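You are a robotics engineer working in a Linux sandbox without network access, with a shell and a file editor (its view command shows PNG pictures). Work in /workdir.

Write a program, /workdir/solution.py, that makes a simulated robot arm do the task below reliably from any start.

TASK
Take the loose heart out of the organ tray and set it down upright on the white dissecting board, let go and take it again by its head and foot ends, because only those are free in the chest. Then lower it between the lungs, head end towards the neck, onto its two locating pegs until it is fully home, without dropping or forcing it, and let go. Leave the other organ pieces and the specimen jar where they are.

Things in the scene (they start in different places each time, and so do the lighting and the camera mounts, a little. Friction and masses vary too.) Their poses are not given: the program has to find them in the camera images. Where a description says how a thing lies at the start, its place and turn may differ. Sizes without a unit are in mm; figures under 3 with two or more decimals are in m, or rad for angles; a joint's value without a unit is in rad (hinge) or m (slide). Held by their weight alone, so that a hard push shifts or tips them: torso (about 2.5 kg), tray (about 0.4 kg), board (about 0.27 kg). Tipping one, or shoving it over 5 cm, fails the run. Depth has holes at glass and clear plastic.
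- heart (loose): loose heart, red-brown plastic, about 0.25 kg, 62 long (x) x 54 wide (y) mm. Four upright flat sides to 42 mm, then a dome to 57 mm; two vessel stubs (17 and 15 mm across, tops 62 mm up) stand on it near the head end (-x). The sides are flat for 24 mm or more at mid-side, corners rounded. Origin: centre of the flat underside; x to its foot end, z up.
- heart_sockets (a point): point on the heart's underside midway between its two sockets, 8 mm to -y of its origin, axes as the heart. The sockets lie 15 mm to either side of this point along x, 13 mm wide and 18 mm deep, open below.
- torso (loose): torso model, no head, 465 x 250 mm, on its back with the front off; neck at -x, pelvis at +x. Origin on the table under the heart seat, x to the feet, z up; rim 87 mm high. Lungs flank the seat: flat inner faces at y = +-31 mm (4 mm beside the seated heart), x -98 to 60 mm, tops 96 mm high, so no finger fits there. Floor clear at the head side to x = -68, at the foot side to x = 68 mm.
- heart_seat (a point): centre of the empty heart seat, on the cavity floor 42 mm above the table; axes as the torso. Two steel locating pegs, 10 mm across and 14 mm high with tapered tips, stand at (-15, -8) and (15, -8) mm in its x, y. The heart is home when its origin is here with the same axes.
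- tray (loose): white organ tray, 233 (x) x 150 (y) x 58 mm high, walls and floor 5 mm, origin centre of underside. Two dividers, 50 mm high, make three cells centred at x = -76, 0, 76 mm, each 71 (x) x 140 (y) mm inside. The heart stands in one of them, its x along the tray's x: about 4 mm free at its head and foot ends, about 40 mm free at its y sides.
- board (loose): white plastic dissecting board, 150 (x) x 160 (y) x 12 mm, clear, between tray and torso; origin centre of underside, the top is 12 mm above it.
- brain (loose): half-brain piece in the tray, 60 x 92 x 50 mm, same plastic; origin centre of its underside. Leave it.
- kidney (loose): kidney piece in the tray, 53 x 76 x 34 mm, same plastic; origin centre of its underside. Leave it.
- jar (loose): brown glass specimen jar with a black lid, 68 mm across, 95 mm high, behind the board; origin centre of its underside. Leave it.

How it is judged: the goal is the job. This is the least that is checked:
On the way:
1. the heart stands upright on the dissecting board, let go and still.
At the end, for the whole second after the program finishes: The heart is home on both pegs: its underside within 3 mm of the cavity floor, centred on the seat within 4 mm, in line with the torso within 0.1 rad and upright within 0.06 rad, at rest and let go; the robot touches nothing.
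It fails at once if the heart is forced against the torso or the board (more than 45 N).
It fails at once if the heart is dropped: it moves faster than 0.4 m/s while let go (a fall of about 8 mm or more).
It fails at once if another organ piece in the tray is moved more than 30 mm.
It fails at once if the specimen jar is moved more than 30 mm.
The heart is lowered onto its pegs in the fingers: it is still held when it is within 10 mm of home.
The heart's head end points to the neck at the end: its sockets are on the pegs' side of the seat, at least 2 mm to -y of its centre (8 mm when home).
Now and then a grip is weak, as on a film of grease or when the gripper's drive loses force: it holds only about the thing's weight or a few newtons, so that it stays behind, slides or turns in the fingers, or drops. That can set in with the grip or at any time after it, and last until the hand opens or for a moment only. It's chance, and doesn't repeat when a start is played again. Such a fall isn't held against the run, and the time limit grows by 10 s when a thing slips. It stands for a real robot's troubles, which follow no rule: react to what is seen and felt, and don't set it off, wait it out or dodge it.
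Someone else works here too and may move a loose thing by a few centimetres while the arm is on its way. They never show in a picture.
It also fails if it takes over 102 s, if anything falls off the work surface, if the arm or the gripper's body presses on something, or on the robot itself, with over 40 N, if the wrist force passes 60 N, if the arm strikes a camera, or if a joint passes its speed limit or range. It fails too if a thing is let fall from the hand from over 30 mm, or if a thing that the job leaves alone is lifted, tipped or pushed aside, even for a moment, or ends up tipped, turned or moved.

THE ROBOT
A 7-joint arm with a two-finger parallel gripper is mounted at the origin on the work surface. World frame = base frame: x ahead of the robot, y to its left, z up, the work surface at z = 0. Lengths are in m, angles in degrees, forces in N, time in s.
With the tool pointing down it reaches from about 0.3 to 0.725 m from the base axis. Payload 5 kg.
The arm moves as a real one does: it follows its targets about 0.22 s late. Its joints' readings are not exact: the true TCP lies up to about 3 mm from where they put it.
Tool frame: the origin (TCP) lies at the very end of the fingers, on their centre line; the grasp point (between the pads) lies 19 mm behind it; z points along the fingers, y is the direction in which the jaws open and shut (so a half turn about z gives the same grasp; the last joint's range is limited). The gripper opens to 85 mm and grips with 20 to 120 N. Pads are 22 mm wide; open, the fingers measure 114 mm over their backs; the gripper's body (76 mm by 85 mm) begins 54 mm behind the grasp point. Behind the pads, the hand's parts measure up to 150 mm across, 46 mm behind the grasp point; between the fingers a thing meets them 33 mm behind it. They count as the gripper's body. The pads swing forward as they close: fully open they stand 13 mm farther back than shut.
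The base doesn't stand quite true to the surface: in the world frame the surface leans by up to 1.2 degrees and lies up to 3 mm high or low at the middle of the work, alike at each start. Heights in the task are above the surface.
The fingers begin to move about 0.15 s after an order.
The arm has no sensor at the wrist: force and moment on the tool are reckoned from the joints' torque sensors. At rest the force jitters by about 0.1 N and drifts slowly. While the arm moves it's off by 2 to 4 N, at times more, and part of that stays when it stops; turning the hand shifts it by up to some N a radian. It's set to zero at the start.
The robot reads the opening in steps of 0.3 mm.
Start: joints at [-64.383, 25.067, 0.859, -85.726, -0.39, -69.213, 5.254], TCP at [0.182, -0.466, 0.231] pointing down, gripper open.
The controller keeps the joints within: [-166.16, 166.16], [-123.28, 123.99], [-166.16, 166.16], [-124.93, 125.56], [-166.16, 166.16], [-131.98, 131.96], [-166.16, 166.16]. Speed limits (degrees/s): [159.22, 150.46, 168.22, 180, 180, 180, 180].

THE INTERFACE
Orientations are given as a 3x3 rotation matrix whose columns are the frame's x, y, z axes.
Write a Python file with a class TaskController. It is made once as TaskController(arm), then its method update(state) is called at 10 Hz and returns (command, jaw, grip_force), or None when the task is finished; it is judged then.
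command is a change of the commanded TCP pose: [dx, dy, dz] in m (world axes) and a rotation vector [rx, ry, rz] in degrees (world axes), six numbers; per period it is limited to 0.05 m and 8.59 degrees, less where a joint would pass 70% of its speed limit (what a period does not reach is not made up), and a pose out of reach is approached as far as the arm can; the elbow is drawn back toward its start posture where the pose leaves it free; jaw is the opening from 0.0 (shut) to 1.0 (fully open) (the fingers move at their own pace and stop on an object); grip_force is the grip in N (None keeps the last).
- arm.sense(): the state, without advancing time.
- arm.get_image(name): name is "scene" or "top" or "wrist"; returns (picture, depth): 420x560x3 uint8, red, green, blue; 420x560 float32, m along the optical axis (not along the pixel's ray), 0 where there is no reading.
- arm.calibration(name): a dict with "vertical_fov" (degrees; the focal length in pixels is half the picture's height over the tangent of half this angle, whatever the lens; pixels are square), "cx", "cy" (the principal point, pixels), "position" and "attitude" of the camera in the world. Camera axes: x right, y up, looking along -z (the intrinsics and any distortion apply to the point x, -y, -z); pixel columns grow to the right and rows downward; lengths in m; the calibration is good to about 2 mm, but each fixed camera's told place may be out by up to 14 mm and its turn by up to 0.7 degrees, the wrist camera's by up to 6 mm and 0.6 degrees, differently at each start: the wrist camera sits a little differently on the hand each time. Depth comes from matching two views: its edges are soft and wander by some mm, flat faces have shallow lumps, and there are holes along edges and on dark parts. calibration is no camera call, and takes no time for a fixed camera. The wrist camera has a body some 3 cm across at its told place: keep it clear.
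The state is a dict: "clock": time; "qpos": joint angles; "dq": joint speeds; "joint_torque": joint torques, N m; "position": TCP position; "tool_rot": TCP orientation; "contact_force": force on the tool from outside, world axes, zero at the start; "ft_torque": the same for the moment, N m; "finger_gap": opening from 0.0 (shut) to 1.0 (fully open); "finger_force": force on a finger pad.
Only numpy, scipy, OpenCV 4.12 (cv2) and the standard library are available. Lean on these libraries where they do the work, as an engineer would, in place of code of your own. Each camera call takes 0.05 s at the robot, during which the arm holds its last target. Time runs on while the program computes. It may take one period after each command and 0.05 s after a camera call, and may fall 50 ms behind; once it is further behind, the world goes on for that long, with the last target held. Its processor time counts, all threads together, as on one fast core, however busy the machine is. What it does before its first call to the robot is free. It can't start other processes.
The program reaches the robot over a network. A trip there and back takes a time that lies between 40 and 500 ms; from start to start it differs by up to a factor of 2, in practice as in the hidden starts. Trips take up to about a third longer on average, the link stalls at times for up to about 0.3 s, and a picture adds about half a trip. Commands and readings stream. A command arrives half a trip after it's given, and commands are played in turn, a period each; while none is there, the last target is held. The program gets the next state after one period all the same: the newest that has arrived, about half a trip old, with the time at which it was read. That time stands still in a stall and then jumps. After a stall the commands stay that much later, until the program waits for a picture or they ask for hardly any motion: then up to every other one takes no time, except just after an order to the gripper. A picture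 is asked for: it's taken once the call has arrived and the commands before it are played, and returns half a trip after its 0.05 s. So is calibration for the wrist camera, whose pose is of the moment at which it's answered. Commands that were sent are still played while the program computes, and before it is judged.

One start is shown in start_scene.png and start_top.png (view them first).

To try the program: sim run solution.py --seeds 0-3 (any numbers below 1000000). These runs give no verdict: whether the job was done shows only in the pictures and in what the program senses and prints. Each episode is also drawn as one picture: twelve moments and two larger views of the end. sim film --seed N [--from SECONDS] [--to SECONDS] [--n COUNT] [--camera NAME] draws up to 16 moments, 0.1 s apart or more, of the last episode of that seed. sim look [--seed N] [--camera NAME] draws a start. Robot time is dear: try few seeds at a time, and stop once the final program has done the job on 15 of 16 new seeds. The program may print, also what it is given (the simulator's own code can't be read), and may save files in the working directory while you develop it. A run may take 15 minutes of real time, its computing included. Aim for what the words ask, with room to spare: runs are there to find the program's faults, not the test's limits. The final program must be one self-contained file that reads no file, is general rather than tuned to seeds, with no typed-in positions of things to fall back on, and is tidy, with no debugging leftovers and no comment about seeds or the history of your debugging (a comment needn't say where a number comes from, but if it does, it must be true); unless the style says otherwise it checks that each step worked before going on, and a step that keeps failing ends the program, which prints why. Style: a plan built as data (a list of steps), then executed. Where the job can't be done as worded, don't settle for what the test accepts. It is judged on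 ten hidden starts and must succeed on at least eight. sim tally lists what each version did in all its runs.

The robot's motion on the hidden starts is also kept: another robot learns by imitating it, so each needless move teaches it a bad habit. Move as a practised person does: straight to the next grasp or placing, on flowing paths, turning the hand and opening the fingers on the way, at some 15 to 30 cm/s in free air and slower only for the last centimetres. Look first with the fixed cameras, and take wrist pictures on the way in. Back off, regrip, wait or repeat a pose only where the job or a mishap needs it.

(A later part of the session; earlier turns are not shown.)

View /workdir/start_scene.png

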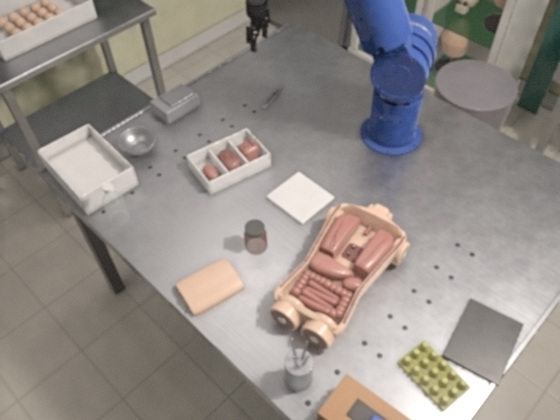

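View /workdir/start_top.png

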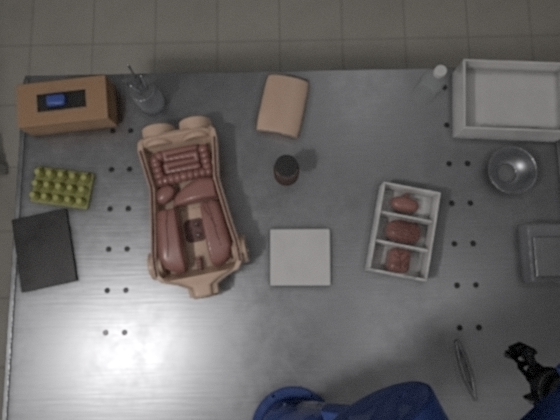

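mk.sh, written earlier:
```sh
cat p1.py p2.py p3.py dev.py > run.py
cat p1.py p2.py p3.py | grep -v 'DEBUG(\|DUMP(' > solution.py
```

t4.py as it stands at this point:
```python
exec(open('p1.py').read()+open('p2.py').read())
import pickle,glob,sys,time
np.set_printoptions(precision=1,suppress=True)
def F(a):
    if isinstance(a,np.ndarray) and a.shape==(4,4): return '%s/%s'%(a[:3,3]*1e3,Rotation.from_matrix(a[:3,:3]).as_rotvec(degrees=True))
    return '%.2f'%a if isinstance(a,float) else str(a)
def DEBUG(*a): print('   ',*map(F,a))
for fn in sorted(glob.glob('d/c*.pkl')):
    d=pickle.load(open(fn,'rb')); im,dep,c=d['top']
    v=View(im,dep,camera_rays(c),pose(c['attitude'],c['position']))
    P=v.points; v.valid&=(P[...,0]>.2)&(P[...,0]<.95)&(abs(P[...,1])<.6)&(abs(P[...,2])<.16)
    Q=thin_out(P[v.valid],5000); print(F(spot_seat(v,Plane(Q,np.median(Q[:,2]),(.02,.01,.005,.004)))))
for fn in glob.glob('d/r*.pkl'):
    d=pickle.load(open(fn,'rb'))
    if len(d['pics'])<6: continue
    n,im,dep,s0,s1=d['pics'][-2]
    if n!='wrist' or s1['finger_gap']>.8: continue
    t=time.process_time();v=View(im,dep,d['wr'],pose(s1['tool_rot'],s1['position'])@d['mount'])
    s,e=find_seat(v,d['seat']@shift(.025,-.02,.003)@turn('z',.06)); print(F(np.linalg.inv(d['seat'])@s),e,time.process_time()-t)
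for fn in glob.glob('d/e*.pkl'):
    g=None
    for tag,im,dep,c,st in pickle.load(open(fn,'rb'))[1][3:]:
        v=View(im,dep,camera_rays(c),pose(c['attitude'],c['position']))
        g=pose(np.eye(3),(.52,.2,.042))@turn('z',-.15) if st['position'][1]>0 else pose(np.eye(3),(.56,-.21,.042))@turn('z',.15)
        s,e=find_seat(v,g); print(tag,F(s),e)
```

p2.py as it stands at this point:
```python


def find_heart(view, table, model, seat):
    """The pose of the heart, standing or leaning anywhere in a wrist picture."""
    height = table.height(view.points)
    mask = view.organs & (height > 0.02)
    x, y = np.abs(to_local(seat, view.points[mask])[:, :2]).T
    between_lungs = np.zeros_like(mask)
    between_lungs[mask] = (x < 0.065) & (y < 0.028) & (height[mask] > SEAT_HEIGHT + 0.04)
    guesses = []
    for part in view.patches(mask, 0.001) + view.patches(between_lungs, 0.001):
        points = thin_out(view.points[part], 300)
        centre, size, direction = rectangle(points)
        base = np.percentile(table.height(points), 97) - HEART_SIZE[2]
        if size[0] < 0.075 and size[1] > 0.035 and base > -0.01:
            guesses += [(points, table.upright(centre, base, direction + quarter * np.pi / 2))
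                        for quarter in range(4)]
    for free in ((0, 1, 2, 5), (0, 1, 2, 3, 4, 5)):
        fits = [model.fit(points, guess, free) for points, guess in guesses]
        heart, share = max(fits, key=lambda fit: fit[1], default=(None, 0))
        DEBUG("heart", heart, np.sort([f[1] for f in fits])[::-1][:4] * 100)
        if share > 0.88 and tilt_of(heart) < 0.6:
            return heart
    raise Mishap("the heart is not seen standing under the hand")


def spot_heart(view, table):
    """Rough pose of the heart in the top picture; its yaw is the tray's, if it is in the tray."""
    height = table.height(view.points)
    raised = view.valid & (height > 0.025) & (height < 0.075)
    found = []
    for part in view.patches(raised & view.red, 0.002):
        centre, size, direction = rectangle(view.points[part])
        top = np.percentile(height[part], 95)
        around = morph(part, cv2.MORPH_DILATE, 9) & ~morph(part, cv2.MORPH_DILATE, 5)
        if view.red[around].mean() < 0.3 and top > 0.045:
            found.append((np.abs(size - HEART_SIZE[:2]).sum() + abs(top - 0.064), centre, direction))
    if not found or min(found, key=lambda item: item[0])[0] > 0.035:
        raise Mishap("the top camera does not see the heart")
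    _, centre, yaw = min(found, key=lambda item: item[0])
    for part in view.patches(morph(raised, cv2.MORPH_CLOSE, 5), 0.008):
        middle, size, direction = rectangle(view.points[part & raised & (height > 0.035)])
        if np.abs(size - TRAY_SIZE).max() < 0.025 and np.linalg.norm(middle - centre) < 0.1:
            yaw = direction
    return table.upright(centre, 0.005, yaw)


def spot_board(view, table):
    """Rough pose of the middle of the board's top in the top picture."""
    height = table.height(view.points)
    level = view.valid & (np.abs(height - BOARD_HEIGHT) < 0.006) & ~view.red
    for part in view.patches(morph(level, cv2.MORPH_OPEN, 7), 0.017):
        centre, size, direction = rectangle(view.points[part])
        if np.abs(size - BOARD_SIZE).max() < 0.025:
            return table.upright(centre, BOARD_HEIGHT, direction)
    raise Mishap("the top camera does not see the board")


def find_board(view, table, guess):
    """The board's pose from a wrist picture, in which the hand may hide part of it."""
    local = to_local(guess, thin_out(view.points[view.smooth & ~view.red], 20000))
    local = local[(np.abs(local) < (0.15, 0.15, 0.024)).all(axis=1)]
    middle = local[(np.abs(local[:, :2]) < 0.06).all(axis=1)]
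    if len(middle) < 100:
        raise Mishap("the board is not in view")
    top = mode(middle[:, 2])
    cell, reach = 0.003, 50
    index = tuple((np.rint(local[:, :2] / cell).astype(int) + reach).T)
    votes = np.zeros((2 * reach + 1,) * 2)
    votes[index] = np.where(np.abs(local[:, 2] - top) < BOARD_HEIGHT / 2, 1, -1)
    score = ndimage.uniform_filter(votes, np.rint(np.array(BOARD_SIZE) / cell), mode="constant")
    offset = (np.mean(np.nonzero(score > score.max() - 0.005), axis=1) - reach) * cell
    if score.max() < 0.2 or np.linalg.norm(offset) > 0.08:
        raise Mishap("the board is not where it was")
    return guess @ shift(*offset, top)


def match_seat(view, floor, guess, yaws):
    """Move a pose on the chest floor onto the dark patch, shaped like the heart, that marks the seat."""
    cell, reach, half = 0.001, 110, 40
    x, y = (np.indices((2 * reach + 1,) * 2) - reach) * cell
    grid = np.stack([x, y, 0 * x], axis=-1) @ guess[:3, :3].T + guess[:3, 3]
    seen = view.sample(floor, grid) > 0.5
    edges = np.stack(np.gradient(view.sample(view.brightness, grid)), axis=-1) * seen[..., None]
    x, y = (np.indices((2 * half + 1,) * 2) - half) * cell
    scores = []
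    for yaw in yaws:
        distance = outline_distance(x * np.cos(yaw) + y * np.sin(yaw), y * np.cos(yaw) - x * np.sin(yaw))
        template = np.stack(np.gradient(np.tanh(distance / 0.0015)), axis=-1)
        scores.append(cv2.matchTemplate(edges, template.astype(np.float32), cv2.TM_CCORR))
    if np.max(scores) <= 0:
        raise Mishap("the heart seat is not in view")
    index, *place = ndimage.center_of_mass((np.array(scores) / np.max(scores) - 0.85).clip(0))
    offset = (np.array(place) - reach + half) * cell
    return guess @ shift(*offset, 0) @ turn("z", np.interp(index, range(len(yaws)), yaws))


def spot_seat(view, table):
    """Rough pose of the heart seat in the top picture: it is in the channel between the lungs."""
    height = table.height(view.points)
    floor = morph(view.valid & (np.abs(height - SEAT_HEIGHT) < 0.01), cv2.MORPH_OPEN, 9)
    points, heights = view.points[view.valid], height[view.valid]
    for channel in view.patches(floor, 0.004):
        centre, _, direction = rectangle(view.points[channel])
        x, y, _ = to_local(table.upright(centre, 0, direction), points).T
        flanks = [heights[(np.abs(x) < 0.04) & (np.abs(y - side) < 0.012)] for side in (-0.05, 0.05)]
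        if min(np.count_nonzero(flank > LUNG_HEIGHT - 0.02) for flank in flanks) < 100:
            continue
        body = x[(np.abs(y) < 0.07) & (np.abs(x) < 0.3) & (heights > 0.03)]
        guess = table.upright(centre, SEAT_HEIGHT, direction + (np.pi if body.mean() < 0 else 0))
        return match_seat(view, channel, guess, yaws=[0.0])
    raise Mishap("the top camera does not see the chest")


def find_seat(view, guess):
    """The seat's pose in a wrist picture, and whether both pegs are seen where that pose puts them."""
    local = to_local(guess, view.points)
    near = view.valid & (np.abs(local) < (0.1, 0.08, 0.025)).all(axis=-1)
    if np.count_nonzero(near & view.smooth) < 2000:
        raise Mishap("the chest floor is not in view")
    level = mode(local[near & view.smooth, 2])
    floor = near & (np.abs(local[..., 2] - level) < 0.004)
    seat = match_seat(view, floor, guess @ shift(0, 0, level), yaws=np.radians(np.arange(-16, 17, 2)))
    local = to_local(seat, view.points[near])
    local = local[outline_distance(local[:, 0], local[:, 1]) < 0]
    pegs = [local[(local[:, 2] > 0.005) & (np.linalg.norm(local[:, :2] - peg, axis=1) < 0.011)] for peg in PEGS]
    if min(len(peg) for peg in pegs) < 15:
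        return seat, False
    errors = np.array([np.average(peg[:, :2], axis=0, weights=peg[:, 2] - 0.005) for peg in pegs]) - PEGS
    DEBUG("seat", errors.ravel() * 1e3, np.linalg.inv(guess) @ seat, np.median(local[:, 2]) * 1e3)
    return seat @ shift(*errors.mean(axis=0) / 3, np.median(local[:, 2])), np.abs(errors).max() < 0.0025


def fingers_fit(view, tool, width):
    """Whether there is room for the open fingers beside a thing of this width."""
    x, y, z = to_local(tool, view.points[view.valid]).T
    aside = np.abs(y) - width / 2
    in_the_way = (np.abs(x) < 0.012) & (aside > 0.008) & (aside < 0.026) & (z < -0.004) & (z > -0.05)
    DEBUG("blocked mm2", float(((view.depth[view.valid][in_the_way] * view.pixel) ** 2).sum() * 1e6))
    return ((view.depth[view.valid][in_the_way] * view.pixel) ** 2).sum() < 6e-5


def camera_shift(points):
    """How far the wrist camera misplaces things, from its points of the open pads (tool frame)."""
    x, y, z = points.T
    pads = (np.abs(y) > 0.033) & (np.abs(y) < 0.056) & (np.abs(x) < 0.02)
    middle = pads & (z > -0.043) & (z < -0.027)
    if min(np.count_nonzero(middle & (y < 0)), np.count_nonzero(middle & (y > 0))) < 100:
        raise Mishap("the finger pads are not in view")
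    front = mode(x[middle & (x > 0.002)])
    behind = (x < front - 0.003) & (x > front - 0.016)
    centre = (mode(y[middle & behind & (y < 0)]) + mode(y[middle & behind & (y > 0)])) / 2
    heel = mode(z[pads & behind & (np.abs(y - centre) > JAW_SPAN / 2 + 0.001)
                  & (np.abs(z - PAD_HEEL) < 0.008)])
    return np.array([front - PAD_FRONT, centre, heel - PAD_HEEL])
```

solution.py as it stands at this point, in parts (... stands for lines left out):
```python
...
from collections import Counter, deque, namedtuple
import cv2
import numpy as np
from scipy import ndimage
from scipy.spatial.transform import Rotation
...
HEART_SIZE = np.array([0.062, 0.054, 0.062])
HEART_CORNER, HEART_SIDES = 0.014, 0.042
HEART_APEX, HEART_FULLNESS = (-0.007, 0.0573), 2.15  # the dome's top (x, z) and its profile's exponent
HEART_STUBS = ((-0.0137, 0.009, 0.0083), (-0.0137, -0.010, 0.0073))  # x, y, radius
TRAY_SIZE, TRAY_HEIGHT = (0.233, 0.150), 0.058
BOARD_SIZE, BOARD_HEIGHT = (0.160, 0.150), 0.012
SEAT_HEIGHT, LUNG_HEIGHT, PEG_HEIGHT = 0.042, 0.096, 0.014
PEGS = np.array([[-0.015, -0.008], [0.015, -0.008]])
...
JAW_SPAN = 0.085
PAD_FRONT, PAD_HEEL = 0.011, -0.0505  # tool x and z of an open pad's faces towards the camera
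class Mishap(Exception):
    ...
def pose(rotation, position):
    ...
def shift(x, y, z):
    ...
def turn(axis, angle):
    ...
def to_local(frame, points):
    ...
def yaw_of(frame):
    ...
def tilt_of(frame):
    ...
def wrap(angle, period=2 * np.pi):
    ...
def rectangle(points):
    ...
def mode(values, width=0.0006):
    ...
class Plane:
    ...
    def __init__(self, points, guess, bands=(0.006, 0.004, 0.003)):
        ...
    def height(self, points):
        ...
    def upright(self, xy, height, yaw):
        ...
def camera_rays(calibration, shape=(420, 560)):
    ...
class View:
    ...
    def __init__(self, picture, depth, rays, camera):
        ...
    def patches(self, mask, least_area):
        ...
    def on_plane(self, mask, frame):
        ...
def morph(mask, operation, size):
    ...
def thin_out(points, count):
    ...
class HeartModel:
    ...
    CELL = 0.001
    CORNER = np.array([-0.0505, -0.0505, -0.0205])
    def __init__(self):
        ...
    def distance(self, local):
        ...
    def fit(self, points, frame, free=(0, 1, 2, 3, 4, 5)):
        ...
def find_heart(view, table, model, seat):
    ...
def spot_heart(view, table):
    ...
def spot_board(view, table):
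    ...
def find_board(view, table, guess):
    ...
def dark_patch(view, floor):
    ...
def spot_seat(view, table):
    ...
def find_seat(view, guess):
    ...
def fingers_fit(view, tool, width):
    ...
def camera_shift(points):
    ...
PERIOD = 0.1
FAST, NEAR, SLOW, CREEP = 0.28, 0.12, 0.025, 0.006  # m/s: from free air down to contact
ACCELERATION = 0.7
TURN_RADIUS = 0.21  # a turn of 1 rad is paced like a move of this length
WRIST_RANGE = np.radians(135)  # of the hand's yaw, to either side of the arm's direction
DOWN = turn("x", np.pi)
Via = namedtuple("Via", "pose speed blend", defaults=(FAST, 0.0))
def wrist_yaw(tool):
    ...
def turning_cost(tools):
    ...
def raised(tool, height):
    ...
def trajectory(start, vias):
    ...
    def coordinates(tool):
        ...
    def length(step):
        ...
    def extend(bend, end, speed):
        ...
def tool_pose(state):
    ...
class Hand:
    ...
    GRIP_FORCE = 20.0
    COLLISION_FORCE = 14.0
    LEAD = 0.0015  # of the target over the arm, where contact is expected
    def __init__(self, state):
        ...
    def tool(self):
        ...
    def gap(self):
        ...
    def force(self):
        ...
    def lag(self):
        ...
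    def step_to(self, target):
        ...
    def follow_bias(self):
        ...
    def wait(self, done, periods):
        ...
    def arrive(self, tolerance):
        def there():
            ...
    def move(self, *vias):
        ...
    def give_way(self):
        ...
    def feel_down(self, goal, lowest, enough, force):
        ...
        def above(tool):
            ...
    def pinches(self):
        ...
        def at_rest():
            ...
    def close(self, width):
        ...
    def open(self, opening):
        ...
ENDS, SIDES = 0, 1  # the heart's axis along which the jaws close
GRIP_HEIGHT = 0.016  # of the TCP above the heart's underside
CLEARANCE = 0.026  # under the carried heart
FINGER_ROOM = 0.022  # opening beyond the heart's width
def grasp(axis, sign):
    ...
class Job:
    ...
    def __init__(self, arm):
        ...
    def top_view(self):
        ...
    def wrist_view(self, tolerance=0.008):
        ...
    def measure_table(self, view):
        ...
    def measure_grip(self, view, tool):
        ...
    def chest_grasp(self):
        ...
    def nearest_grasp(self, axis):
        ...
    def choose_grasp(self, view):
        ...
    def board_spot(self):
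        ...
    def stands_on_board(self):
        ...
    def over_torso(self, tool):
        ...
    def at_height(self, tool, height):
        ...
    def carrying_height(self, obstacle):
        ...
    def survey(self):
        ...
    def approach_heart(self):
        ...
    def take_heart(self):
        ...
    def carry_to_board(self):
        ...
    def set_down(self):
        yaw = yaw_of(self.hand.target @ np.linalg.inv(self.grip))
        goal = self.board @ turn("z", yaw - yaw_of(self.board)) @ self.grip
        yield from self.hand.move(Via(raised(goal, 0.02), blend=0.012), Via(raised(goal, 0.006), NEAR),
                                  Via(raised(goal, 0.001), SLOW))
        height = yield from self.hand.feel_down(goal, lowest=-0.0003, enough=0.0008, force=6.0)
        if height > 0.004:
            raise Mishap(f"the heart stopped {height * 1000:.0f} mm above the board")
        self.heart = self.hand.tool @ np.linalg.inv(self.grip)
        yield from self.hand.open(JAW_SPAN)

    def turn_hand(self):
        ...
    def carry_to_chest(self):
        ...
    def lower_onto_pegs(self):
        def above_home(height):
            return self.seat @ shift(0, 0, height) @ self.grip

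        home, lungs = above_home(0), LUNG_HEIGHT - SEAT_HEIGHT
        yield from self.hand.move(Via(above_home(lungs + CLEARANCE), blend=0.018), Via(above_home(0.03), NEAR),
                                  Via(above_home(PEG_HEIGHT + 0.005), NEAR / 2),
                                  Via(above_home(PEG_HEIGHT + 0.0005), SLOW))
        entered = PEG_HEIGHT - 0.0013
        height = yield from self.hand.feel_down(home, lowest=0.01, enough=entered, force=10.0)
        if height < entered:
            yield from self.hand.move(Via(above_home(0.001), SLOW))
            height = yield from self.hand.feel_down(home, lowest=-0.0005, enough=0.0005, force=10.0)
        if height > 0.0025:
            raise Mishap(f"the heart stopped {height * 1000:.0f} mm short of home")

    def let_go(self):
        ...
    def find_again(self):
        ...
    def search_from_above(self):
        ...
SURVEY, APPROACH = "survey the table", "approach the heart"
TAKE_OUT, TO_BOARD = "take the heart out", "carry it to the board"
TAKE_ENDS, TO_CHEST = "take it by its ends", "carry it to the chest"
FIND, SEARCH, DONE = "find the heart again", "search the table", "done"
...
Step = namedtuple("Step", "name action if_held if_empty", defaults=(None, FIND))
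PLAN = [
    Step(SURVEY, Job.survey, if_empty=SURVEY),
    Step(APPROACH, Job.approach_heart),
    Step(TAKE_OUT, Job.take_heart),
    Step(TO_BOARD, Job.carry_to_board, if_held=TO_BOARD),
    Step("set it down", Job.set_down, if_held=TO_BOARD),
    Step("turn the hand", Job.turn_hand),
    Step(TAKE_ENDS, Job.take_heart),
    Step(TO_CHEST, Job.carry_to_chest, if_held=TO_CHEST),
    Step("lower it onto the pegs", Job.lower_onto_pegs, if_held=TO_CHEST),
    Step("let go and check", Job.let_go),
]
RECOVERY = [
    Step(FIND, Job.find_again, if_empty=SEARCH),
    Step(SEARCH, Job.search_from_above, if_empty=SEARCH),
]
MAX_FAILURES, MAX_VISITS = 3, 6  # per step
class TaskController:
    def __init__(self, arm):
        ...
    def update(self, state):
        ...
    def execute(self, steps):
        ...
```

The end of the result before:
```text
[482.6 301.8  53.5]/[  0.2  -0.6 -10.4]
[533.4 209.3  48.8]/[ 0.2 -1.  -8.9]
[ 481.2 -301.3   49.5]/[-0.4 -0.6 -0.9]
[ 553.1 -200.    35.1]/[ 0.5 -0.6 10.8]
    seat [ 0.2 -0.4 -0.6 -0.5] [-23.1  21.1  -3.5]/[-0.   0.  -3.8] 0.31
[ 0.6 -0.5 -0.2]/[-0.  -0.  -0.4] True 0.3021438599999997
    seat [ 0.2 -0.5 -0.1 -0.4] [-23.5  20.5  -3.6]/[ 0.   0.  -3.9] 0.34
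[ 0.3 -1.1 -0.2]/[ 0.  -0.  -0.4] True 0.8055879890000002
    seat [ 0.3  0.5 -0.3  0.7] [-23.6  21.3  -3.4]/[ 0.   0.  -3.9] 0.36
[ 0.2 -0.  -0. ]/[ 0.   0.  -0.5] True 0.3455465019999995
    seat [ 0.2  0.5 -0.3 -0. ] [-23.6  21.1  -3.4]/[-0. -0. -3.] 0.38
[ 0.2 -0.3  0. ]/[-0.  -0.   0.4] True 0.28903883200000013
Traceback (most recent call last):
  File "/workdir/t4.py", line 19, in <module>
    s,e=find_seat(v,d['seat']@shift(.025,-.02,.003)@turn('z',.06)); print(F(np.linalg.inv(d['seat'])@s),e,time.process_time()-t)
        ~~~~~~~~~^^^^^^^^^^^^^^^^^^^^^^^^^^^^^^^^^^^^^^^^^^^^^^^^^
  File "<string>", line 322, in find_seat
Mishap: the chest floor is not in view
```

```bash
cd /workdir; sed -i "s/if len(d\['pics'\])<6: continue/if len(d['pics'])<6 or not any('seat height' in m for m in d['msg']): continue/" t4.py; sed -i 's/np.arange(-16, 17, 2)/np.arange(-15, 16, 2.5)/; s/cell, reach, half = 0.001, 110, 40/cell, reach, half = 0.001, 100, 40/' p2.py; OMP_NUM_THREADS=1 python3 t4.py
```

```text
[482.6 301.8  53.5]/[  0.2  -0.6 -10.4]
[533.4 209.3  48.8]/[ 0.2 -1.  -8.9]
[ 481.2 -301.3   49.5]/[-0.4 -0.6 -0.9]
[ 553.1 -200.    35.1]/[ 0.5 -0.6 10.8]
    seat [ 0.2 -0.4 -0.5 -0.5] [-23.1  21.1  -3.5]/[-0.  -0.  -3.8] 0.31
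[ 0.6 -0.5 -0.2]/[-0.  -0.  -0.4] True 0.5199742379999999
    seat [ 0.1 -0.5 -0.1 -0.5] [-23.5  20.5  -3.6]/[ 0.   0.  -3.8] 0.34
[ 0.3 -1.1 -0.2]/[-0.  -0.  -0.4] True 0.21522099400000005
    seat [ 0.3  0.5 -0.3  0.7] [-23.6  21.3  -3.4]/[ 0.   0.  -3.9] 0.36
[ 0.1 -0.  -0. ]/[-0.  -0.  -0.5] True 0.3322911129999999
    seat [ 0.2  0.5 -0.3 -0. ] [-23.6  21.1  -3.4]/[-0.  -0.  -3.1] 0.38
[ 0.2 -0.3  0. ]/[-0.   0.   0.3] True 0.25860910599999976
    seat [-0.1 -0.1 -0.1 -0.5] [-23.4  21.   -3.5]/[-0.  -0.  -3.9] 0.31
[ 0.3 -0.5 -0.1]/[ 0.   0.  -0.5] True 0.24344443900000012
    seat [0.5 0.8 0.4 0.2] [-23.6  21.1  -3.1]/[-0. -0. -4.] 0.32
[ 0.3 -0.2  0.2]/[-0.   0.  -0.5] True 0.24823994500000035
    seat [ 0.2 -0.  -0.8  0.2] [-23.6  20.7  -3.3]/[ 0.   0.  -3.4] 0.20
[ 0.1 -0.7 -0.1]/[-0.  0.  0.] True 0.24310320300000043
    seat [ 0.3  0.7 -0.3  0.6] [-24.   22.3  -3.4]/[-0.  -0.  -3.6] 0.23
[-0.3  1.1 -0.2]/[-0.  -0.  -0.2] True 0.24007517099999998
    seat [-0.4  0.4 -0.6 -0. ] [ 5.7 -8.7  2.3]/[0.  0.  1.6] 0.01
t1 [ 566.7 -217.7   44.3]/[ 0.   0.  10.1] True
    seat [-0.5 -0.  -0.2 -0.4] [ 4.8 -9.4  4.5]/[0.  0.  1.9] -0.09
t2 [ 566.1 -218.6   46.4]/[ 0.   0.  10.5] True
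    seat [-0.8 -0.1 -0.5 -0.4] [ 6.3 -9.7  2.7]/[0.  0.  2.2] -0.08
shut [ 567.5 -218.8   44.6]/[ 0.   0.  10.8] True
    seat [ 0.4  0.4 -0.7  0.1] [3.8 1.8 0.4]/[ 0.   0.  -1.4] -0.07
t1 [524.  201.3  42.3]/[  0.   0. -10.] True
    seat [-0.1  0.3 -0.6  0.8] [3.4 2.8 0. ]/[ 0.   0.  -1.6] 0.04
t2 [523.7 202.4  42.1]/[  0.    0.  -10.2] True
    seat [ 0.4  0.2 -0.2 -0.1] [3.4 2.6 0.1]/[ 0.  0. -2.] 0.04
shut [523.8 202.   42.2]/[  0.    0.  -10.6] True
```

```bash
cd /workdir; sh mk.sh; OMP_NUM_THREADS=1 python3 -m cProfile -s tottime t4.py | grep -A9 tottime; sim run run.py --seeds 8-13 | grep -v 'heart \[\|blocked'
```

```text
   ncalls  tottime  percall  cumtime  percall filename:lineno(function)
      186    2.618    0.014    2.618    0.014 {matchTemplate}
       71    1.070    0.015    1.070    0.015 <string>:51(to_local)
      232    0.423    0.002    0.424    0.002 shape_base.py:380(stack)
       14    0.133    0.010    4.118    0.294 <string>:317(find_seat)
       16    0.100    0.006    0.100    0.006 {built-in method _pickle.load}
       18    0.086    0.005    0.181    0.010 <string>:118(__init__)
       18    0.082    0.005    2.946    0.164 <string>:280(match_seat)
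      686    0.079    0.000    0.079    0.000 {method 'reduce' of 'numpy.ufunc' objects}
      380    0.049    0.000    0.049    0.000 {built-in method marshal.loads}
seed 8: ran (25.91 s, 1.18 s of it while the program computed)
  peaks (forces smoothed over 0.04 s; joint_speed as a share of its limit): {'wrist_N': 10.85, 'joint_speed': 0.37}; upsets: ['board was moved 16 mm at 7.6 s']
  printed:
    0.9 survey the table
    0.9 approach the heart
    3.7 shift [-1.7 -2.3 -1.5] table [10.9 -6.9 -8.7]
    3.7 take the heart out
    6.1 carry it to the board
    8.6 grip 0.98 [ 4.2 -0.   0.6]/[0.  0.2 0. ] [ 4.2 -0.2  0.6]/[-0.1  0.2 -0.1]
    8.6 top error [-0.5  2.5] [ 7.6 15.8]
    8.6 set it down
    10.4 board height 0.77 [ 0.3 -0.9  0.9]
    10.8 turn the hand
    13.3 on board [ 1.7 -0.1 -1.2]/[ 0.  -0.1 -0.3]
    13.3 take it by its ends
    15.3 carry it to the chest
    17.5 grip 0.99 [ 0.   0.9 -0. ]/[ 0.8  0.  -0. ] [-0.   0.9  0. ]/[ 0.9 -0.3 -0.8]
    17.5 seat [0.1 0.5 0.1 0.9] [2.3 4.6 4.7]/[-0.  -0.  -3.1] 0.39
    17.5 lower it onto the pegs
    20.7 peg height 12.69 [-0.8  0.3 -1.1]
    22.7 seat height 0.46 [ 3.   3.7 -0.2] [-0.2 -0.4  0.5]/[ 0.1  0.  -0. ]
    22.7 let go and check
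    The heart is home: (0.7, -0.9, -0.1) mm and -0.004 rad from the seat.
    /workdir/d/r13682.pkl
seed 9: ran (27.2 s, 1.08 s of it while the program computed)
  peaks (forces smoothed over 0.04 s; joint_speed as a share of its limit): {'wrist_N': 6.08, 'joint_speed': 0.35}; upsets: ['board was moved 22 mm at 3.3 s']
  printed:
    0.6 survey the table
    0.6 approach the heart
    4.7 shift [-0.6  2.2 -1.8] table [ 18.8   1.3 -11.1]
    4.7 take the heart out
    7.0 carry it to the board
    9.4 grip 0.97 [ 1.8  0.  -0. ]/[ 0.   0.2 -0. ] [ 1.8 -0.1 -0. ]/[ 0.   0.2 -0.3]
    9.4 top error [-12.2  -8.1] [-27.9 -22.5]
    9.4 set it down
    11.4 board height 0.73 [-0.  -0.4  1.3]
    11.8 turn the hand
    14.3 on board [ 2.  -0.7  0.1]/[-0.  -0.1  0.2]
    14.3 take it by its ends
    16.5 carry it to the chest
    18.7 grip 1.00 [0.  0.3 0.5]/[-0.3  0.  -0. ] [-0.3  0.3  0.6]/[-0.3  0.5 -0.1]
    18.7 seat [ 0.1  0.5 -0.1  0.2] [ 0.8 -2.7  1.7]/[ 0.   0.  -1.5] 0.31
    18.7 lower it onto the pegs
    21.7 peg height 12.61 [ 0.2  0.2 -0.3]
    23.6 seat height 0.32 [-0.1 -1.8  0.2] [-0.  -0.3  0.3]/[-0.1  0.  -0. ]
    23.6 let go and check
    The heart is home: (0.2, -0.7, -0.8) mm and -0.008 rad from the seat.
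    /workdir/d/r13681.pkl
seed 10: ran (27.31 s, 1.18 s of it while the program computed)
  peaks (forces smoothed over 0.04 s; joint_speed as a share of its limit): {'wrist_N': 22.95, 'joint_speed': 0.37}
  printed:
    0.8 survey the table
    0.8 approach the heart
    3.6 shift [-4.7 -4.   2.7] table [13.   0.5 -8. ]
    3.6 take the heart out
    6.1 carry it to the board
    9.0 grip 0.98 [ 2.8 -0.  -2.8]/[ 0.   0.1 -0. ] [ 2.9  0.3 -2.8]/[ 0.7 -0.   1.2]
    9.0 top error [ 0.5 -4.3] [-0.1 -3. ]
    9.0 set it down
    11.2 board height 1.49 [ 1.8  1.1 14.4]
    11.6 turn the hand
    14.0 on board [-0.9  0.8 -1.3]/[ 0.   0.1 -0.2]
    14.0 take it by its ends
    15.9 carry it to the chest
    18.1 grip 0.99 [-0.  -0.2  0.6]/[-0.1  0.   0. ] [-0.8 -0.2  0.6]/[-0.1  0.6  0.3]
    18.1 seat [ 0.1  0.2 -0.1  0.3] [ 0.1  1.9 -0.1]/[-0.  -0.  -2.5] 0.30
    18.1 lower it onto the pegs
    22.0 peg height 12.62 [ 0.3 -0.9  0.7]
    24.0 seat height 0.48 [-0.4 -0.   6.3] [ 0.3 -0.2  0.5]/[ 0.1 -0.  -0. ]
    24.0 let go and check
    The heart is home: (-0.5, 0.4, -0.1) mm and -0.025 rad from the seat.
    /workdir/d/r13684.pkl
seed 11: ran (26.9 s, 1.12 s of it while the program computed)
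  peaks (forces smoothed over 0.04 s; joint_speed as a share of its limit): {'wrist_N': 32.76, 'joint_speed': 0.36}
  printed:
    0.7 survey the table
    0.7 approach the heart
    5.3 shift [-5.8  1.3  2.3] table [12.3 -7.  -5.3]
    5.3 take the heart out
    7.6 carry it to the board
    10.2 grip 1.00 [ 2.4 -0.   0.8]/[ 0. -0. -0.] [ 2.4 -0.1  0.8]/[ 0.3 -0.   0.3]
    10.2 top error [20.1 -4.8] [16.5  0.6]
    10.2 set it down
    12.2 board height 0.78 [ 1.3  0.1 -0.4]
    12.6 turn the hand
    15.0 on board [2.  0.1 1.4]/[-0.   0.1  1.7]
    15.0 take it by its ends
    17.0 carry it to the chest
    19.2 grip 1.00 [ 0.   1.1 -0.1]/[ 0.9 -0.   0. ] [-0.3  1.1 -0.1]/[ 0.8  0.2 -0.4]
    19.2 seat [-0.3 -0.6 -0.3 -0.6] [-2.1 -3.6 -3. ]/[ 0.   0.  -3.6] 0.26
    19.2 lower it onto the pegs
    22.2 peg height 12.43 [ 0.4 -0.4  0. ]
    23.8 seat height 0.68 [-1.4  0.8 17.8] [ 0.1 -0.6  0.6]/[-0.1  0.  -0. ]
    23.8 let go and check
    The heart is home: (-0.1, -0.4, 0.4) mm and -0.004 rad from the seat.
    /workdir/d/r13690.pkl
seed 12: ran (27.1 s, 0.28 s of it while the program computed)
  peaks (forces smoothed over 0.04 s; joint_speed as a share of its limit): {'wrist_N': 9.64, 'joint_speed': 0.34}
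  printed:
    0.1 survey the table
    0.1 approach the heart
    4.7 shift [ 1.6 -0.4 -4.4] table [12.1  8.5 -9.9]
    4.7 take the heart out
    7.0 carry it to the board
    9.3 grip 0.97 [ 2.4  0.  -0.4]/[-0.   0.2 -0. ] [ 2.4  0.  -0.4]/[-0.   0.2 -0.1]
    9.3 top error [ -5.6 -12.3] [ -2.3 -12.2]
    9.3 set it down
    11.3 board height 0.67 [-0.3 -1.5 -0.7]
    11.7 turn the hand
    14.2 on board [ 3.3  2.5 -0.7]/[ 0.1 -0.1  1.3]
    14.2 take it by its ends
    16.2 carry it to the chest
    18.5 grip 0.99 [-0.   0.1  0.7]/[-0.3  0.   0. ] [0.1 0.1 0.7]/[-0.1 -0.1 -1. ]
    18.5 seat [-0.3  0.1 -0.6  0.1] [4.4 1.6 4.7]/[0.  0.  1.9] 0.31
    18.5 lower it onto the pegs
    21.9 peg height 12.58 [-0.4  0.  -0.9]
    23.8 seat height 0.42 [-0.4 -0.2  0.1] [ 0.3 -0.4  0.4]/[-0.1 -0.  -0. ]
    23.8 let go and check
    The heart is home: (1.1, -0.7, -0.3) mm and -0.004 rad from the seat.
    /workdir/d/r15399.pkl
seed 13: ran (29.59 s, 0.42 s of it while the program computed)
  peaks (forces smoothed over 0.04 s; joint_speed as a share of its limit): {'wrist_N': 5.97, 'joint_speed': 0.36}; upsets: ['board was moved 32 mm at 2.7 s']
  printed:
    0.1 survey the table
    0.1 approach the heart
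    4.5 shift [-0.1  2.8 -3.7] table [16.5 -5.2 -5.7]
    4.5 take the heart out
    7.2 carry it to the board
    9.8 grip 0.97 [-0.5  0.  -1.7]/[0.  0.3 0. ] [-0.5 -0.1 -1.7]/[0.4 0.3 0.4]
    9.8 top error [-10.1 -11.1] [-26.9 -35.5]
    9.8 set it down
    12.2 board height 0.67 [-0.1 -1.2 -0.3]
    12.7 turn the hand
    15.3 on board [2.7 0.9 0.1]/[ 0.  -0.1  0.6]
    15.3 take it by its ends
    17.6 carry it to the chest
    19.7 grip 0.99 [-0.  -0.5 -1.7]/[-0.2  0.   0. ] [-0.3 -0.5 -1.7]/[-0.3  0.2  0.6]
    19.7 seat [ 0.1  0.  -0.7  0. ] [-0.6 -1.  -2.9]/[ 0.   0.  -2.1] 0.23
    19.7 lower it onto the pegs
    23.5 peg height 12.62 [0.6 0.4 0.3]
    26.0 seat height 0.46 [ 0.2  0.6 -0.1] [ 0.3 -0.4  0.5]/[-0.1 -0.  -0. ]
    26.0 let go and check
    The heart is home: (0.1, -0.7, -1.8) mm and 0.000 rad from the seat.
    /workdir/d/r15491.pkl
seed 8 drawn, picture: /workdir/pics/film_23_8.png
seed 9 drawn, picture: /workdir/pics/film_23_9.png
seed 10 drawn, picture: /workdir/pics/film_23_10.png
seed 11 drawn, picture: /workdir/pics/film_23_11.png
seed 12 drawn, picture: /workdir/pics/film_23_12.png
seed 13 drawn, picture: /workdir/pics/film_23_13.png
6 run
```

```bash
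cd /workdir; python3 - <<'E'
s=open('p3.py').read()
s=s.replace("Via(raised(goal, 0.001), SLOW))","Via(raised(goal, 0.0015), SLOW))").replace("lowest=-0.0003, enough=0.0008","lowest=0.0, enough=0.001")
s=s.replace("Via(above_home(0.001), SLOW))","Via(above_home(0.0012), SLOW))").replace("lowest=-0.0005, enough=0.0005","lowest=0.0, enough=0.001")
open('p3.py','w').write(s)
s=open('p2.py').read()
s=s.replace("""    x, y = (np.indices((2 * half + 1,) * 2) - half) * cell
    scores""","""    x, y = (np.indices((2 * half + 1,) * 2) - half) * cell
    scores""").replace("0.001, 100, 40","0.001, 95, 40")
open('p2.py','w').write(s)
E
sh mk.sh
cat > inj.py <<'E'
N=Counter()
def once(k,*n): N[k]+=1; return N[k] in n
def swap(name,f):
    for L in (PLAN,RECOVERY):
        for i,s in enumerate(L):
            if s.name==name: L[i]=s._replace(action=f)
def stay(name,orig):
    def f(j):
        if not once(name,1): return (yield from orig(j))
        g=orig(j); k=0
        for _ in range(5):
            yield np.zeros(6),j.hand.held_gap/JAW_SPAN+.06,20
        while True:
            try: c=next(g)
            except StopIteration as e: return e.value
            k+=1; yield (c[0],.8,c[2]) if k<4 else c
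    swap(name,f)
def seat_off(offs,release=False):
    def f(j):
        N['s']+=1
        if N['s']<=len(offs): j.seat=j.seat@shift(*offs[N['s']-1],0)
        try: return (yield from Job.lower_onto_pegs(j))
        except Mishap:
            if release and N['s']==1: yield from j.hand.open(.08)
            raise
    swap("lower it onto the pegs",f)
def bad_grip(name,T):
    def f(j):
        if not once(name+'g',1): return (yield from Job.take_heart(j))
        g=j.grip; j.grip=g@T
        yield from Job.take_heart(j); j.grip=g
        # the program believes the nominal grip
    swap(name,f)
E
cat run.py inj.py - > rA.py <<'E'
stay(TO_BOARD,Job.carry_to_board); stay(TO_CHEST,Job.carry_to_chest); seat_off([(.007,0),(.0,.003)])
E
cat run.py inj.py - > rB.py <<'E'
bad_grip(TAKE_OUT,shift(0,0,-.014)@turn('y',.3)); bad_grip(TAKE_ENDS,shift(0,0,-.008)@turn('y',-.3)); seat_off([(.008,0)],True)
E
cat run.py inj.py - > rC.py <<'E'
def sd(j):
    if once('sd',1):
        b=j.board; j.board=shift(-.125,0,-.0135)@b@turn('z',0)
        yield from j.hand.move(Via(shift(-.125,0,0)@j.hand.target@turn('z',.6)))
        yield from Job.set_down(j); j.board=b
        yield from j.hand.move(Via(raised(j.hand.target,.07)))
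        raise Mishap('injected loss')
    yield from Job.set_down(j)
swap("set it down",sd)
def fa(j):
    r=yield from Job.find_again(j)
    if once('fa',1): raise Mishap('injected blindness')
    return r
swap(FIND,fa); seat_off([(.003,0)])
E
sim run rA.py --seeds 14 | grep -v 'blocked mm2 0.00'; sim run rB.py --seeds 15| grep -v 'blocked mm2 0.00';  sim run rC.py --seeds 9| grep -v 'blocked mm2 0.00'
```

```text
seed 14: ran (43.93 s, 0.4 s of it while the program computed)
  peaks (forces smoothed over 0.04 s; joint_speed as a share of its limit): {'wrist_N': 27.33, 'joint_speed': 0.37}
  printed:
    0.1 survey the table
    0.1 approach the heart
    4.3 shift [-3.1  1.4 -1.6] table [14.6  4.2 -9. ]
    4.3 heart [521.8 314.3   5.2]/[ 0.2 -0.9  8. ] [99.3 69.7 69.3 68.3]
    4.3 take the heart out
    6.5 carry it to the board
    'carry it to the board' failed: the heart slipped in the fingers.
    7.8 find the heart again
    9.5 heart [523.7 314.9   5.6]/[ 0.2 -0.9  8.3] [99.7 74.3 69.3 68.7]
    9.5 take the heart out
    11.7 carry it to the board
    14.0 grip 0.98 [-1.5  0.  -1.8]/[-0.   0.4 -0. ] [-1.6  0.2 -1.8]/[-0.   0.5 -0.4]
    14.0 top error [  7.5 -14.2] [  1.6 -13.7]
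    14.0 set it down
    16.3 board height 0.91 [ 0.4 -0.2  0. ]
    16.8 turn the hand
    19.3 heart [535.2  42.7  13.6]/[ 0.2 -0.8  4.1] [99.3 73.3 67.  67. ]
    19.3 on board [2.9 1.1 0.5]/[-0.  0.  0.]
    19.3 heart [535.2  42.7  13.6]/[ 0.2 -0.8  4.1] [99.3 73.3 67.  67. ]
    19.3 blocked mm2 10.60
    19.3 take it by its ends
    21.5 carry it to the chest
    'carry it to the chest' failed: the heart slipped in the fingers.
    22.9 find the heart again
    25.1 heart [536.7  43.4  12.2]/[ 0.2 -0.8  4.8] [100.   71.3  70.7  67.3]
    25.1 take it by its ends
    27.3 carry it to the chest
    29.4 grip 1.00 [-0.  -0.6 -1.4]/[-0.6 -0.   0. ] [-0.2 -0.6 -1.5]/[-0.7  0.5 -0.2]
    29.4 seat [-0.   0.1 -0.3  0.5] [ 1.5 -3.1  1.9]/[ 0.  -0.   6.6] 0.38
    29.4 lower it onto the pegs
    33.5 peg height 13.31 [-0.7  4.1 11.2]
    33.5 seat height 13.31 [-0.7  4.1 11.2] [-0.5 -1.5 13.3]/[-0.2  0.  -0.1]
    'lower it onto the pegs' failed: the heart stopped 13 mm short of home.
    33.5 carry it to the chest
    35.0 grip 0.99 [ 0.   0.2 -0. ]/[ 0.5  0.  -0. ] [-0.2  0.2 -0. ]/[0.4 0.3 0.2]
    35.0 seat [ 0.   0.2 -0.5  0.3] [-6.6  0.3 -0.2]/[ 0. -0. -0.] 0.44
    35.0 lower it onto the pegs
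    39.0 peg height 12.53 [ 0.5 -1.2  0.2]
    40.6 seat height 0.85 [ 0.1 -1.9  0.3] [0.6 0.1 0.8]/[-0.1 -0.   0.1]
    40.6 let go and check
    42.2 heart [ 586.3 -237.1   42.4]/[ 0.2 -0.9  9. ] [100.   99.7  73.   72. ]
    The heart is home: (2.0, -1.0, -0.7) mm and 0.017 rad from the seat.
    /workdir/d/r19817.pkl
seed 14 drawn, picture: /workdir/pics/film_24_14.png
1 run
seed 15: ran (49.42 s, 0.42 s of it while the program computed)
  peaks (forces smoothed over 0.04 s; joint_speed as a share of its limit): {'wrist_N': 25.2, 'joint_speed': 0.41}
  printed:
    0.1 survey the table
    0.1 approach the heart
    2.9 shift [ 0.8 -5.3 -4.7] table [ 5.7  1.7 -0.8]
    2.9 heart [ 587.1 -229.     7.3]/[ 0.1 -0.3 -5.1] [99.7 73.  70.3 69.7]
    2.9 take the heart out
    5.5 carry it to the board
    8.4 grip 0.99 [ -6.7   0.  -15.9]/[-0. 18.  0.] [ -6.7   0.2 -15.9]/[ 0.5 17.9  0.7]
    8.4 top error [-3.4 -9.3] [ 2.2 -7.3]
    8.4 set it down
    10.9 board height 0.92 [ 0.1  0.3 -1.6]
    11.5 turn the hand
    14.1 heart [465.2 106.   12.2]/[  0.1  -0.3 -11.4] [100.   70.3  68.7  67. ]
    14.1 on board [1.9 1.4 0.1]/[ 0.1 -0.1 -1.4]
    14.1 heart [465.2 106.   12.2]/[  0.1  -0.3 -11.4] [100.   70.3  68.7  67. ]
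    14.1 blocked mm2 7.18
    14.1 take it by its ends
    16.8 carry it to the chest
    19.0 grip 1.00 [-0.   8.4 -9.2]/[17.3  0.   0. ] [-0.6  8.3 -9.2]/[17.1  0.3  1.4]
    The heart has shifted in the fingers: taking it back to the board.
    19.0 carry it to the board
    21.4 grip 1.00 [ 0.  -0.1  0. ]/[-0.2 -0.   0. ] [-0.7 -0.2  0.1]/[-0.4  0.4  1.3]
    21.4 set it down
    23.7 board height 0.75 [-0.2 -0.1 -0.3]
    24.2 turn the hand
    25.3 heart [462.  110.8   9.1]/[ 0.1 -0.3 -9.2] [100.   74.3  72.   66. ]
    25.3 on board [-2.4  1.7 -2.3]/[-0.  -0.1  0.9]
    25.3 heart [462.  110.8   9.1]/[ 0.1 -0.3 -9.2] [100.   74.3  72.   66. ]
    25.3 blocked mm2 7.10
    25.3 take it by its ends
    27.4 carry it to the chest
    29.8 grip 1.00 [ 0.  -1.2  1.1]/[-0.6 -0.   0. ] [-0.7 -1.2  1.1]/[-0.6  0.4 -0.9]
    29.8 seat [-0.5  0.1 -0.   0.5] [-0.6  0.6 -2.9]/[-0.   0.  -0.7] 0.30
    29.8 lower it onto the pegs
    34.0 peg height 13.28 [-1.7 -0.7 11.1]
    34.0 seat height 13.28 [-1.7 -0.7 11.1] [ 0.5 -0.4 13.2]/[ 0.1 -0.   0. ]
    'lower it onto the pegs' failed: the heart stopped 13 mm short of home.
    34.3 find the heart again
    35.7 heart [529.5 389.4  53.7]/[  0.1  -0.3 -16.7] [75.  68.  62.3 56.7]
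    35.7 heart [529.  386.2  53.9]/[-10.    1.5 -11.6] [98.3 69.3 66.7 66.3]
    35.7 take it by its ends
    38.5 carry it to the chest
    40.3 grip 0.99 [ 0.   0.6 -0.5]/[-0.1  0.  -0. ] [-0.6  0.5 -0.5]/[-0.1 -0.  -1.7]
    40.3 seat [0.3 0.6 0.1 0.9] [-7.7 -2.2  0.6]/[-0.   0.   0.2] 0.25
    40.3 lower it onto the pegs
    44.5 peg height 12.57 [ 0.1  1.2 -0.8]
    46.1 seat height 0.94 [0.2 0.3 0.6] [ 0.1 -0.3  0.9]/[0.1 0.  0. ]
    46.1 let go and check
    47.6 heart [521.3 387.2  41.8]/[  0.1  -0.3 -11.5] [100.   99.3  74.3  72.7]
    The heart is home: (-0.8, 0.2, -1.2) mm and -0.018 rad from the seat.
    /workdir/d/r20872.pkl
seed 15 drawn, picture: /workdir/pics/film_25_15.png
1 run
seed 9: ran (42.27 s, 0.33 s of it while the program computed)
  peaks (forces smoothed over 0.04 s; joint_speed as a share of its limit): {'wrist_N': 27.41, 'joint_speed': 0.36}; upsets: ['board was moved 22 mm at 2.8 s']
  printed:
    0.1 survey the table
    0.1 approach the heart
    4.1 shift [-0.7  2.1 -1.9] table [ 19.6  -1.2 -10.8]
    4.1 heart [585.1 217.6   5.7]/[-0.2 -1.1 12.7] [99.3 73.7 71.3 68.7]
    4.1 take the heart out
    6.4 carry it to the board
    8.8 grip 0.98 [ 1.3 -0.  -0.6]/[ 0.   0.1 -0. ] [ 1.3 -0.1 -0.6]/[0.4 0.1 0. ]
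    8.8 top error [-11.3 -14.2] [-28.6 -21.6]
    8.8 set it down
    12.5 board height 0.93 [-0.4 -0.7  0.7]
    'set it down' failed: injected loss.
    13.6 find the heart again
    14.6 heart [328.7 -68.1  -2.4]/[  0.2  -1.1 -24.9] [100.   71.3  70.3  69. ]
    'find the heart again' failed: injected blindness.
    14.6 search the table
    17.8 approach the heart
    20.5 heart [327.7 -68.8  -2.1]/[  0.2  -1.1 -25.2] [99.7 73.3 72.  69.7]
    20.5 take the heart out
    22.9 carry it to the board
    24.8 grip 0.98 [-1.3  0.  -1.3]/[-0.   0.1  0. ] [-1.3 -0.2 -1.3]/[-0.1  0.1  0.1]
    24.8 set it down
    27.1 board height 0.91 [-0.3  0.9  0.8]
    27.5 turn the hand
    29.8 heart [451.6 -69.5  12.3]/[  0.   -1.1 -10.7] [99.3 72.  70.7 68. ]
    29.8 on board [ 0.9 -1.8  0.6]/[-0.   0.1  0.3]
    29.8 heart [451.6 -69.5  12.3]/[  0.   -1.1 -10.7] [99.3 72.  70.7 68. ]
    29.8 blocked mm2 11.65
    29.8 take it by its ends
    31.7 carry it to the chest
    33.9 grip 1.00 [-0.   2.  -0.1]/[ 0.2  0.  -0. ] [-0.6  2.  -0.1]/[ 0.2  0.6 -0.2]
    33.9 seat [ 0.4 -0.4  0.3  0.4] [0.6 3.5 0.2]/[-0.  -0.  -1.2] 0.22
    33.9 lower it onto the pegs
    37.4 peg height 12.48 [0.  0.6 0.4]
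    39.0 seat height 0.97 [-1.3 -1.4 -0.6] [-0.  -0.4  1. ]/[-0.1  0.  -0. ]
    39.0 let go and check
    40.5 heart [ 503.6 -342.8   41.3]/[-0.1 -1.1  5.9] [100.  100.   72.7  70.3]
    The heart is home: (-0.1, -1.1, -0.8) mm and -0.002 rad from the seat.
    /workdir/d/r22398.pkl
seed 9 drawn, picture: /workdir/pics/film_26_9.png
1 run
```

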